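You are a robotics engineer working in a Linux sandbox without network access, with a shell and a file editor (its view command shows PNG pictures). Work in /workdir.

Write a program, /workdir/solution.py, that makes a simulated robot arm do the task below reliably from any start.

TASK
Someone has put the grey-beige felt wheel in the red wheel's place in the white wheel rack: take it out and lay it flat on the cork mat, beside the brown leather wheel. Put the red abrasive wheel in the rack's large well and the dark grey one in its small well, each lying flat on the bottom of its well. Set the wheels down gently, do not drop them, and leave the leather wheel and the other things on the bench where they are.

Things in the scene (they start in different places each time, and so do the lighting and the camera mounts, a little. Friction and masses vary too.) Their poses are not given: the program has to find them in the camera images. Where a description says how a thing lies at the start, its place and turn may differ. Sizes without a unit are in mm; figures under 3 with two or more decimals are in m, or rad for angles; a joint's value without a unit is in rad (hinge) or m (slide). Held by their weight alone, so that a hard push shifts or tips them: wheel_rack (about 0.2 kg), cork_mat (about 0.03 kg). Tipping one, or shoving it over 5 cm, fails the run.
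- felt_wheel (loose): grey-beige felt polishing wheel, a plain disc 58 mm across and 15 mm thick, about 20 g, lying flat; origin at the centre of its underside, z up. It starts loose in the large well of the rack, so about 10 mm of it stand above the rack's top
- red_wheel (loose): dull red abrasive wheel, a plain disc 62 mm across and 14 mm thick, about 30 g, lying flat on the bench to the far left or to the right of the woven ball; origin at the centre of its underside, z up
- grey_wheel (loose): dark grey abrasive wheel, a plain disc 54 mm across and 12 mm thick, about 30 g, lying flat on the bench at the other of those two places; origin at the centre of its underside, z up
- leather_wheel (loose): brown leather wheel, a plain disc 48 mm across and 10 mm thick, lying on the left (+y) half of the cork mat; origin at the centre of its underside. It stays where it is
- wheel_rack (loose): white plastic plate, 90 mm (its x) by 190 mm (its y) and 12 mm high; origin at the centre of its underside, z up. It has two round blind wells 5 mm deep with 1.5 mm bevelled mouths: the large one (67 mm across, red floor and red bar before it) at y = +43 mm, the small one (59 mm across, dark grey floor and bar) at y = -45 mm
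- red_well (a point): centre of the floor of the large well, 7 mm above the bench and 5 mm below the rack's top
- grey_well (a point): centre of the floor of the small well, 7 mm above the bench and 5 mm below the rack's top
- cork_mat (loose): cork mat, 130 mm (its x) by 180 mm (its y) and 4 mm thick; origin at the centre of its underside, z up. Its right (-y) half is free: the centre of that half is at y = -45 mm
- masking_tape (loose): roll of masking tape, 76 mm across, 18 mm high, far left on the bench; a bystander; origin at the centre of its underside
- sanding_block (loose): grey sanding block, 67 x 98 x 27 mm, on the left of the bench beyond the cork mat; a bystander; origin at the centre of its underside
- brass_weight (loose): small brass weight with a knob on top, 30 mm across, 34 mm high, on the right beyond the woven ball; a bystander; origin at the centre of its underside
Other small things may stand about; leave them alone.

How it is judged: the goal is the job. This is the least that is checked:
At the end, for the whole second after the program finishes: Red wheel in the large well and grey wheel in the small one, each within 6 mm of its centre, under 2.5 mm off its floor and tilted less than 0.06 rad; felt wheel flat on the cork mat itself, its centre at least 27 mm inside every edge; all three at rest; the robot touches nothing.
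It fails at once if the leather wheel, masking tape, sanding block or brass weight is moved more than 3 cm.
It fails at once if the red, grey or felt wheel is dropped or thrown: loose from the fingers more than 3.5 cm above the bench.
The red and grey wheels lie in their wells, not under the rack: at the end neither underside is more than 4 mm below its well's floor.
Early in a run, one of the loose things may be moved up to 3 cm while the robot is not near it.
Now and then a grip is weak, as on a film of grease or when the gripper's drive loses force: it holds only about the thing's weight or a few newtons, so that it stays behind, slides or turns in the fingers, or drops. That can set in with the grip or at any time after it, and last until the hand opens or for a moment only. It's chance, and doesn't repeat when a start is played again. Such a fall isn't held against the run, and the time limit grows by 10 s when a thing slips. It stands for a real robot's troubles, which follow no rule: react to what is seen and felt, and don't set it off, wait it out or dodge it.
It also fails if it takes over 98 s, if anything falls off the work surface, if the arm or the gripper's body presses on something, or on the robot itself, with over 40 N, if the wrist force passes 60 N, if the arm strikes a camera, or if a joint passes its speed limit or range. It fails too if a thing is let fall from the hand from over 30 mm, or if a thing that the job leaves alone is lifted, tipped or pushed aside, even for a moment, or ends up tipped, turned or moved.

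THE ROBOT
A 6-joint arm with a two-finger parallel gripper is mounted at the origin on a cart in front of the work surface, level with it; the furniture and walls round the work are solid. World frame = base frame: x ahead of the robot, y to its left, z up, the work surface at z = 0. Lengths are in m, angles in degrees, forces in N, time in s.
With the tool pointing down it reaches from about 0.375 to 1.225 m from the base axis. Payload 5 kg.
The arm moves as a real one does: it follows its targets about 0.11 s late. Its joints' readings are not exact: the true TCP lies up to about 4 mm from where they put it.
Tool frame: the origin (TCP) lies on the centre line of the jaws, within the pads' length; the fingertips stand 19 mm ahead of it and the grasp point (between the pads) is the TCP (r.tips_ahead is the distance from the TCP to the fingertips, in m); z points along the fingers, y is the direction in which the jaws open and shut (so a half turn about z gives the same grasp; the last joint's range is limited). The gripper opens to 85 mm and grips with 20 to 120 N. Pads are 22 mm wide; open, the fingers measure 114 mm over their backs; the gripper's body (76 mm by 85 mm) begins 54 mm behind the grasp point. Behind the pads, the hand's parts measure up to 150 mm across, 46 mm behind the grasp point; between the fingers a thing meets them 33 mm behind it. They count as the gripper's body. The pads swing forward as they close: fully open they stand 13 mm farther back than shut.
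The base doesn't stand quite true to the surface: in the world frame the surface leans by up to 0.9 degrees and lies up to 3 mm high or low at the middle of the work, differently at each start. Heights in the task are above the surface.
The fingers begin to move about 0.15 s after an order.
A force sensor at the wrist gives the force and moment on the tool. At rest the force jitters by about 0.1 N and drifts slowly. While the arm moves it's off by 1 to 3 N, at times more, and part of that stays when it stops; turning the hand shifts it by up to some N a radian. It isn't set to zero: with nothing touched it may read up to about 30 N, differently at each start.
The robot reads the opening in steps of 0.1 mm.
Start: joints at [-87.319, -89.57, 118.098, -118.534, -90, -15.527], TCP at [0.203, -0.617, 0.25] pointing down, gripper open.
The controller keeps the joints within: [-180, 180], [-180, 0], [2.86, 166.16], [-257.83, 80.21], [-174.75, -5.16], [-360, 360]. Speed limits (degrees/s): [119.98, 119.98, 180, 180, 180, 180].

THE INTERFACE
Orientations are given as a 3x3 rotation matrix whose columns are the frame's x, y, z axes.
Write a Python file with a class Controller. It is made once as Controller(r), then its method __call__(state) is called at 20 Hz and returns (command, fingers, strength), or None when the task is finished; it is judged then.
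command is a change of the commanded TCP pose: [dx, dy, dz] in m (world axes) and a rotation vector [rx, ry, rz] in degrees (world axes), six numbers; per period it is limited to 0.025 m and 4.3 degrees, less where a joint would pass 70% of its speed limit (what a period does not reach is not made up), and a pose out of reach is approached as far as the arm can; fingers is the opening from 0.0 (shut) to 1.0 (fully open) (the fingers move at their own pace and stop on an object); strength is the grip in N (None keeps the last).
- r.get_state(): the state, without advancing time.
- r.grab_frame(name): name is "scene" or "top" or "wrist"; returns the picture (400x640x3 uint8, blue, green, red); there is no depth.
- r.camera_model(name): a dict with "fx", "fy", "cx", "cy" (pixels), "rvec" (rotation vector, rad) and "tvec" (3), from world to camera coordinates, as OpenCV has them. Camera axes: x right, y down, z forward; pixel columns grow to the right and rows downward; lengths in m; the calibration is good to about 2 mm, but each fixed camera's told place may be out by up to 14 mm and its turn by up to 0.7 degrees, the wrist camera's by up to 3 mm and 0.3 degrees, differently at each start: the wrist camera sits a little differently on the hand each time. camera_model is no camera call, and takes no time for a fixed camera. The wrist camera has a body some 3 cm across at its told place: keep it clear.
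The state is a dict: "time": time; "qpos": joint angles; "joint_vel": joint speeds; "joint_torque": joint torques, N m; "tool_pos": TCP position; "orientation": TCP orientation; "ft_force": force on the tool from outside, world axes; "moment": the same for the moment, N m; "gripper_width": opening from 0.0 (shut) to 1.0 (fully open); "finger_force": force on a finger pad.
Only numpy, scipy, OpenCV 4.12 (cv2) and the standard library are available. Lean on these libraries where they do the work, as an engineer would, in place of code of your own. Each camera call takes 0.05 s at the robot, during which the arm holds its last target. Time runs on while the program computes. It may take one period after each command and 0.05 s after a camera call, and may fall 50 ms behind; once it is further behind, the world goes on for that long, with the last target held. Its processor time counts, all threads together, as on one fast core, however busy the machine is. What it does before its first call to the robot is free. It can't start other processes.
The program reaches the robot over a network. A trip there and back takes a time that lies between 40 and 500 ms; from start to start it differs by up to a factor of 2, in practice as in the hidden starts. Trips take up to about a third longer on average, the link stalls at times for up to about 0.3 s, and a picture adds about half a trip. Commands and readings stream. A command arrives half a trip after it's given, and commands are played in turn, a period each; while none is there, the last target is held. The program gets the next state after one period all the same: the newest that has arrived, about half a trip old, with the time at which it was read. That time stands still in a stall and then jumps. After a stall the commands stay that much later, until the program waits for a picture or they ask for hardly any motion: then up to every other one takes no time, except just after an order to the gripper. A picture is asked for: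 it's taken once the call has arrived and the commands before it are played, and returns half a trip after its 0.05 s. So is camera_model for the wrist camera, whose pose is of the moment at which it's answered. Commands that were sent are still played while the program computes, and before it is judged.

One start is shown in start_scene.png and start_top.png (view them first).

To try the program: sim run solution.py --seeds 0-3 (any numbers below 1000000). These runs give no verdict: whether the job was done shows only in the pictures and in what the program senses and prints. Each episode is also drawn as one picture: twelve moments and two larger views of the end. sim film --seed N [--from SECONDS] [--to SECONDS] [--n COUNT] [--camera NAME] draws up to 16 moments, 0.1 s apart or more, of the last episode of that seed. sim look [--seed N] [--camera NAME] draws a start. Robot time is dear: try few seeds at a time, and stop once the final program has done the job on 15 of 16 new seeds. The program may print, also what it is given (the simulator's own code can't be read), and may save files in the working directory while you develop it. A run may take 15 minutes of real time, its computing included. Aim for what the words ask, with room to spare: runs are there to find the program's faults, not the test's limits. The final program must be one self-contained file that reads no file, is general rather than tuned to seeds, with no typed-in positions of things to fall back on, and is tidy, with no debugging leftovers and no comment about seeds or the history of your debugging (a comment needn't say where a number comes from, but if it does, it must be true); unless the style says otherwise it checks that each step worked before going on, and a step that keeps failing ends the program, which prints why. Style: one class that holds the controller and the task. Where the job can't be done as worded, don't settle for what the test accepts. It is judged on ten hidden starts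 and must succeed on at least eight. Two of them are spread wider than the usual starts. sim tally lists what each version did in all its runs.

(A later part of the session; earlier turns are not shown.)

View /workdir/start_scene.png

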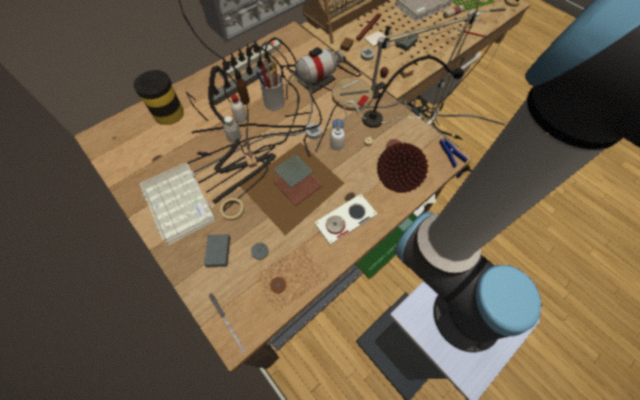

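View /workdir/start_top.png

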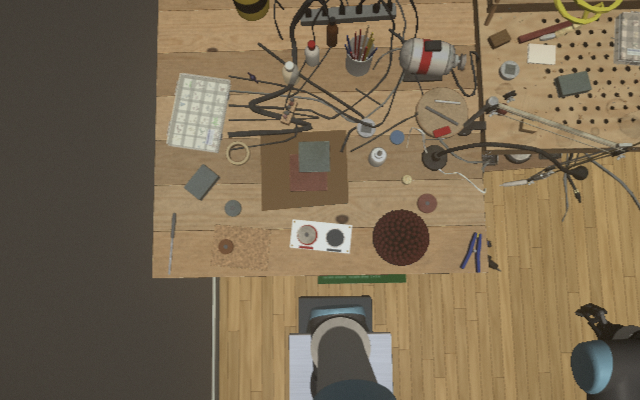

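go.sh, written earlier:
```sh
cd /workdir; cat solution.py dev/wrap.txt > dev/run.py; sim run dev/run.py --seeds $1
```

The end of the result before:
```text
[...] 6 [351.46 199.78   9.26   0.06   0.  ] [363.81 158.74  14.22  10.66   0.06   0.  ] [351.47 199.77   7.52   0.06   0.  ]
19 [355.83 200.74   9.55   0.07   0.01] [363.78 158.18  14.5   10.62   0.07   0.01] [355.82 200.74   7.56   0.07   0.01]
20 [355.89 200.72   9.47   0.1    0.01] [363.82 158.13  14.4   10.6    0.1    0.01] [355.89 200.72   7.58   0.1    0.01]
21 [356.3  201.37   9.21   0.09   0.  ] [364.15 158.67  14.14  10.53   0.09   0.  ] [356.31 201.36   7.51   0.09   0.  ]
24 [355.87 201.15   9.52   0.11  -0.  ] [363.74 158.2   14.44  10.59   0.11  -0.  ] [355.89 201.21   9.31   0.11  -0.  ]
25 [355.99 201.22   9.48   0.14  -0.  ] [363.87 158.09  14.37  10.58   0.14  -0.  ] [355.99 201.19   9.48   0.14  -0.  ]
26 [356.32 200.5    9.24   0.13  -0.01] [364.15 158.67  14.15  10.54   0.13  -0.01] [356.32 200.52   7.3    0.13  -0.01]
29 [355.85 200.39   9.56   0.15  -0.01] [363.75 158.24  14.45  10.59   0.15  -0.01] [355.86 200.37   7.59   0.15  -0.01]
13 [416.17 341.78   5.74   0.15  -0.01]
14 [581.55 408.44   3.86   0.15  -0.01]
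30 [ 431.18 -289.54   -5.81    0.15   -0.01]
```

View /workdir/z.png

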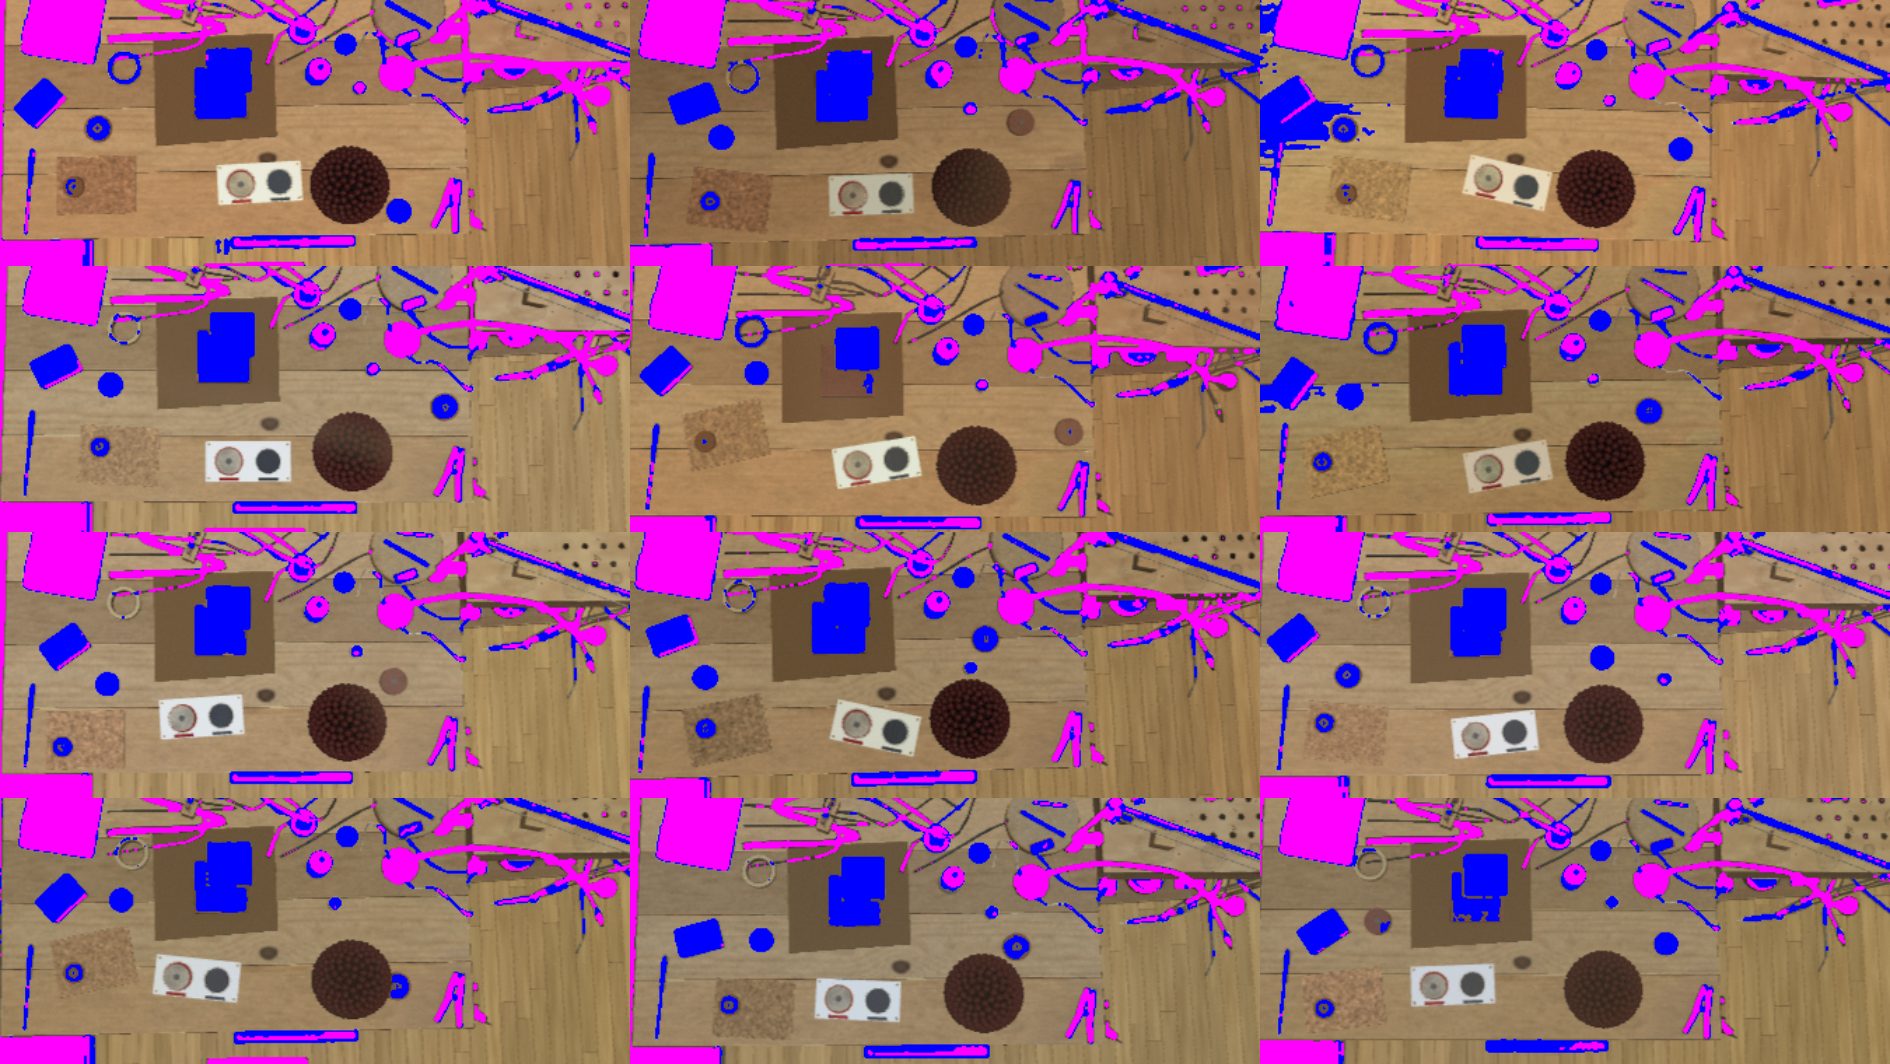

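```bash
cd /workdir; for s in 7 5 28; do bash dev/go.sh $s; done
```

```text
seed 7: ran (46.21 s, 1.49 s of it while the program computed)
  peaks (forces smoothed over 0.04 s; joint_speed as a share of its limit): {'wrist_N': 10.78, 'joint_speed': 0.42}
  printed:
      3.6 s    #1 rack [409.7 152.5  17.1  -7.4   0.    0.4]
      3.6 s    plan yaw 83 tilt 0 ballgap 259
      5.6 s    #2 rack [413.8 154.1  14.4  -7.5   0.    0.4]
      5.6 s    #2 felt [418.6 198.4   9.2   0.    0.4] w 76.0 F 0
      5.6 s    plan yaw 83 tilt 0 ballgap 262
      6.6 s    #3 felt [418.6 198.2   7.4   0.    0.4] w 76.0 F 0
      9.2 s    #4 felt [418.6 197.8  30.8  -0.7   0.1] w 55.0 F 21 inhand [-0.4  0.  24.9]
      9.2 s  felt wheel has slid in the fingers: putting it back
     13.6 s  felt wheel touches -3.0 mm from expected
     15.0 s    #5 rack [413.8 154.1  14.4  -7.6   0.    0.4]
     15.0 s    #5 felt [418.8 198.9   9.6   0.    0.4] w 70.0 F 0
     15.0 s    plan yaw 82 tilt 0 ballgap 262
     15.8 s    #6 rack [413.9 154.2  14.4  -7.6   0.1   0.4]
     15.8 s    #6 felt [418.8 199.    9.6   0.1   0.4] w 76.0 F 0
     15.8 s    plan yaw 82 tilt 0 ballgap 262
     16.7 s    #7 felt [418.8 198.6   7.4   0.1   0.4] w 76.0 F 0
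     19.3 s    #8 felt [418.7 198.1  30.7  -0.7   0.2] w 55.0 F 21 inhand [-0.5 -0.  24.9]
     19.3 s  felt wheel has slid in the fingers: putting it back
     23.5 s  felt wheel touches -3.0 mm from expected
     24.8 s    #9 rack [413.9 154.   14.4  -7.6   0.1   0.4]
     24.8 s    #9 felt [419.  199.7  10.4   0.1   0.4] w 70.0 F 0
     24.8 s    plan yaw 82 tilt 0 ballgap 263
     25.6 s    #10 rack [413.9 154.1  14.4  -7.6   0.1   0.4]
     25.6 s    #10 felt [419.1 199.7  10.4   0.1   0.4] w 76.0 F 0
     25.6 s    plan yaw 82 tilt 0 ballgap 263
     26.5 s    #11 felt [419.1 199.2   7.7   0.1   0.4] w 76.0 F 0
     29.2 s    #12 felt [419.  198.7  31.   -0.5   0.3] w 55.0 F 21 inhand [-0.5 -0.  24.7]
     29.2 s  felt wheel has slid in the fingers: putting it back
     33.2 s  felt wheel touches -2.8 mm from expected
     34.6 s    #13 rack [413.9 154.1  14.3  -7.7   0.1   0.4]
     34.6 s    #13 felt [419.3 200.3  11.2   0.1   0.4] w 70.0 F 0
     34.6 s    plan yaw 82 tilt 0 ballgap 264
     35.3 s    #14 rack [414.  154.2  14.3  -7.7   0.1   0.3]
     35.3 s    #14 felt [419.4 200.4  11.4   0.1   0.3] w 76.0 F 0
     35.3 s    plan yaw 82 tilt 0 ballgap 264
     36.2 s    #15 felt [419.4 200.    8.4   0.1   0.3] w 76.0 F 0
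     38.8 s    #16 felt [419.2 199.1  30.9  -0.6   0.3] w 55.0 F 21 inhand [-0.9 -0.  24.7]
     38.8 s  felt wheel has slid in the fingers: putting it back
     43.2 s  felt wheel touches -3.0 mm from expected
     44.7 s    #17 rack [413.9 154.2  14.3  -7.7   0.1   0.3]
     44.7 s    #17 felt [419.5 200.2   8.1   0.1   0.3] w 70.0 F 0
     44.7 s  giving up: the felt wheel is not in place after 4 attempts
seed 7 drawn, picture: /workdir/pics/film_4_7.png
1 run
seed 5: ran (85.28 s, 2.21 s of it while the program computed)
  peaks (forces smoothed over 0.04 s; joint_speed as a share of its limit): {'wrist_N': 13.11, 'joint_speed': 0.45}
  printed:
      3.6 s    #1 rack [446.6 -10.7  13.6  -6.    0.    0.5]
      3.6 s    plan yaw 84 tilt 0 ballgap 101
      5.5 s    #2 rack [448.7 -10.   11.7  -6.    0.    0.5]
      5.5 s    #2 felt [451.2  32.1   4.8   0.    0.5] w 76.0 F 0
      5.5 s    plan yaw 91 tilt 0 ballgap 100
      6.5 s    #3 felt [451.4  32.1   4.3   0.    0.5] w 76.0 F 0
      9.2 s    #4 felt [451.4  31.7  27.5  -0.4   0.5] w 54.8 F 21 inhand [-0.4 -0.1 25.5]
      9.2 s  felt wheel has slid in the fingers: putting it back
     13.6 s  felt wheel touches -3.6 mm from expected
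     14.9 s    #5 rack [448.8 -10.   11.4  -6.3   0.5   0.5]
     14.9 s    #5 felt [451.3  32.7   5.    0.5   0.5] w 70.0 F 0
     14.9 s    plan yaw 84 tilt 0 ballgap 101
     15.9 s    #6 rack [448.7 -10.   11.3  -6.2   0.5   0.5]
     15.9 s    #6 felt [451.3  32.7   5.    0.5   0.5] w 76.0 F 0
     15.9 s    plan yaw 91 tilt 0 ballgap 101
     16.9 s    #7 felt [451.5  32.7   4.5   0.5   0.5] w 76.0 F 0
     19.4 s    #8 felt [451.5  32.2  27.7  -0.2   0.4] w 54.8 F 21 inhand [-0.5 -0.1 25.2]
     19.4 s  felt wheel has slid in the fingers: putting it back
     21.2 s  felt wheel slipped out
     22.5 s    #9 rack [448.9 -10.   11.4  -6.3   0.5   0.5]
     22.5 s    #9 felt [451.3  33.3   5.    0.5   0.5] w 76.0 F 0
     22.5 s    plan yaw 84 tilt 0 ballgap 102
     23.4 s    #10 rack [448.9 -10.2  11.3  -6.3   0.5   0.5]
     23.4 s    #10 felt [451.3  33.2   5.    0.5   0.5] w 76.0 F 0
     23.4 s    plan yaw 91 tilt 0 ballgap 102
     24.3 s    #11 felt [451.5  33.3   4.7   0.5   0.5] w 76.0 F 0
     26.9 s    #12 felt [451.4  33.   32.7  -0.3   0.9] w 56.3 F 13 inhand [-0.2 -0.2 20.2]
     29.0 s    #13 felt [433.2 303.1 109.4  -0.3   1.3] w 56.3 F 13 inhand [-0.4 -0.3 20.6]
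     29.0 s    #13 mat [425.4 384.5   6.8  -8. ]
     35.3 s  felt wheel touches -7.5 mm from expected
     36.7 s    #14 felt [419.6 340.7   4.4   0.5   0.5] w 70.0 F 0
     36.7 s    plan yaw 1 tilt 0 ballgap 372
     40.1 s    #15 felt [418.5 341.6   4.3   0.5   0.5] w 76.0 F 0
     40.1 s    plan yaw 1 tilt 0 ballgap 373
     40.9 s    #16 felt [418.5 341.9   4.5   0.5   0.5] w 76.0 F 0
     43.5 s    #17 felt [418.1 341.9  28.4   0.6   0.9] w 55.4 F 21 inhand [-0.5 -0.  22.3]
     46.7 s    #18 felt [413.4 299.7 107.5  -1.    0.7] w 55.4 F 21 inhand [-0.6 -0.1 22.5]
     46.7 s    #18 mat [425.4 382.5   6.8  -8. ]
     51.3 s  felt wheel touches -2.0 mm from expected
     52.7 s    #19 felt [419.2 337.5   4.4   0.5   0.5] w 70.0 F 0
     52.7 s  felt wheel is in place
     52.7 s    plan yaw 159 tilt 0 ballgap 370
     54.5 s    #20 red [584.1 319.    0.3   0.5   0.5] w 80.0 F 0
     54.5 s    plan yaw 174 tilt 0 ballgap 367
     57.3 s    #21 red [583.9 319.5   0.4   0.5   0.5] w 80.0 F 0
     59.9 s    #22 red [584.6 319.4  23.9   0.4  -0.8] w 60.5 F 22 inhand [-0.7  0.  21.9]
     62.3 s    #23 red [453.6  32.   73.5  -0.6  -0.4] w 60.5 F 22 inhand [-0.6  0.1 21.5]
     62.3 s    #23 rack [449.1 -10.1  11.6  -6.4   0.5   0.5]
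     66.2 s  red wheel touches -1.7 mm from expected
     67.6 s    #24 rack [449.  -10.1  11.4  -6.4   0.5   0.5]
     67.6 s    #24 red [453.4  32.2   4.4   0.5   0.5] w 74.1 F 0
     67.6 s  red wheel lies 0.5 mm from its well's centre
     67.6 s  red wheel is in place
     67.6 s    plan yaw 114 tilt 0 ballgap 41
     71.0 s    #25 grey [ 534.5 -378.4   -9.1    0.5    0.5] w 71.9 F 0
     71.0 s    plan yaw 114 tilt 0 ballgap 41
     71.9 s    #26 grey [ 534.8 -378.1   -8.9    0.5    0.5] w 71.9 F 0
     74.5 s    #27 grey [ 535.  -378.7   14.7   -0.3   -0. ] w 52.4 F 21 inhand [-0.6 -0.1 22.5]
     77.9 s    #28 grey [443.7 -55.7  72.2  -0.6   0.1] w 52.4 F 21 inhand [-0.9 -0.1 22.8]
     77.9 s    #28 rack [448.6 -10.1  11.1  -6.4   0.5   0.5]
     82.0 s  grey wheel touches -2.0 mm from expected
     83.5 s    #29 rack [448.7 -10.4  10.9  -6.3   0.5   0.5]
     83.5 s    #29 grey [443.6 -54.5   4.5   0.5   0.5] w 66.0 F 0
     83.5 s  grey wheel lies 0.6 mm from its well's centre
     83.5 s  grey wheel is in place
     83.9 s  done
seed 5 drawn, picture: /workdir/pics/film_5_5.png
1 run
seed 28: ran (46.15 s, 1.41 s of it while the program computed)
  peaks (forces smoothed over 0.04 s; joint_speed as a share of its limit): {'wrist_N': 9.94, 'joint_speed': 0.39}
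  printed:
      3.5 s    #1 rack [430.4   8.2  15.7 -13.3  -0.    0.4]
      3.5 s    plan yaw 77 tilt 0 ballgap 111
      5.4 s    #2 rack [431.9   9.2  14.2 -13.3  -0.    0.4]
      5.4 s    #2 felt [439.6  50.7   8.1  -0.    0.4] w 76.0 F 0
      5.4 s    plan yaw 77 tilt 0 ballgap 112
      6.4 s    #3 felt [439.6  50.6   7.5  -0.    0.4] w 76.0 F 0
      9.1 s    #4 felt [439.5  50.1  30.9  -0.7   0.1] w 55.0 F 21 inhand [-0.6  0.  24.4]
      9.1 s  felt wheel has slid in the fingers: putting it back
     13.2 s  felt wheel touches -2.6 mm from expected
     14.6 s    #5 rack [431.9   9.2  14.1 -13.3   0.    0.3]
     14.6 s    #5 felt [439.8  51.3   8.4   0.    0.3] w 70.0 F 0
     14.6 s    plan yaw 77 tilt 0 ballgap 112
     15.2 s    #6 rack [432.    9.3  14.1 -13.3   0.    0.3]
     15.2 s    #6 felt [439.9  51.3   8.4   0.    0.3] w 76.0 F 0
     15.2 s    plan yaw 77 tilt 0 ballgap 112
     16.2 s    #7 felt [439.9  51.1   7.6   0.    0.3] w 76.0 F 0
     18.9 s    #8 felt [439.8  50.5  31.   -0.7   0.1] w 55.0 F 21 inhand [-0.6  0.  24.3]
     18.9 s  felt wheel has slid in the fingers: putting it back
     23.1 s  felt wheel touches -2.5 mm from expected
     24.5 s    #9 rack [432.    9.2  14.1 -13.4   0.    0.3]
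     24.5 s    #9 felt [440.1  51.8   8.6   0.    0.3] w 70.0 F 0
     24.5 s    plan yaw 77 tilt 0 ballgap 113
     25.2 s    #10 rack [432.    9.2  14.1 -13.4   0.1   0.3]
     25.2 s    #10 felt [440.2  51.8   8.5   0.1   0.3] w 76.0 F 0
     25.2 s    plan yaw 77 tilt 0 ballgap 113
     26.2 s    #11 felt [440.2  51.7   7.7   0.1   0.3] w 76.0 F 0
     28.8 s    #12 felt [440.   51.   31.   -0.7   0.2] w 55.0 F 21 inhand [-0.7  0.  24.4]
     28.8 s  felt wheel has slid in the fingers: putting it back
     33.2 s  felt wheel touches -2.6 mm from expected
     34.6 s    #13 rack [432.    9.2  14.1 -13.4   0.1   0.3]
     34.6 s    #13 felt [440.4  52.3   8.2   0.1   0.3] w 70.0 F 0
     34.6 s    plan yaw 77 tilt 0 ballgap 113
     35.2 s    #14 rack [432.1   9.2  14.1 -13.4   0.1   0.3]
     35.2 s    #14 felt [440.4  52.3   8.3   0.1   0.3] w 76.0 F 0
     35.2 s    plan yaw 77 tilt 0 ballgap 113
     36.2 s    #15 felt [440.5  52.3   8.    0.1   0.3] w 76.0 F 0
     39.0 s    #16 felt [440.3  51.6  30.9  -0.8   0.2] w 55.0 F 21 inhand [-0.8 -0.  24.4]
     39.0 s  felt wheel has slid in the fingers: putting it back
     43.3 s  felt wheel touches -2.7 mm from expected
     44.7 s    #17 rack [432.1   9.2  14.  -13.4   0.1   0.3]
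     44.7 s    #17 felt [440.7  53.1   8.1   0.1   0.3] w 70.0 F 0
     44.7 s  giving up: the felt wheel is not in place after 4 attempts
seed 28 drawn, picture: /workdir/pics/film_6_28.png
1 run
```

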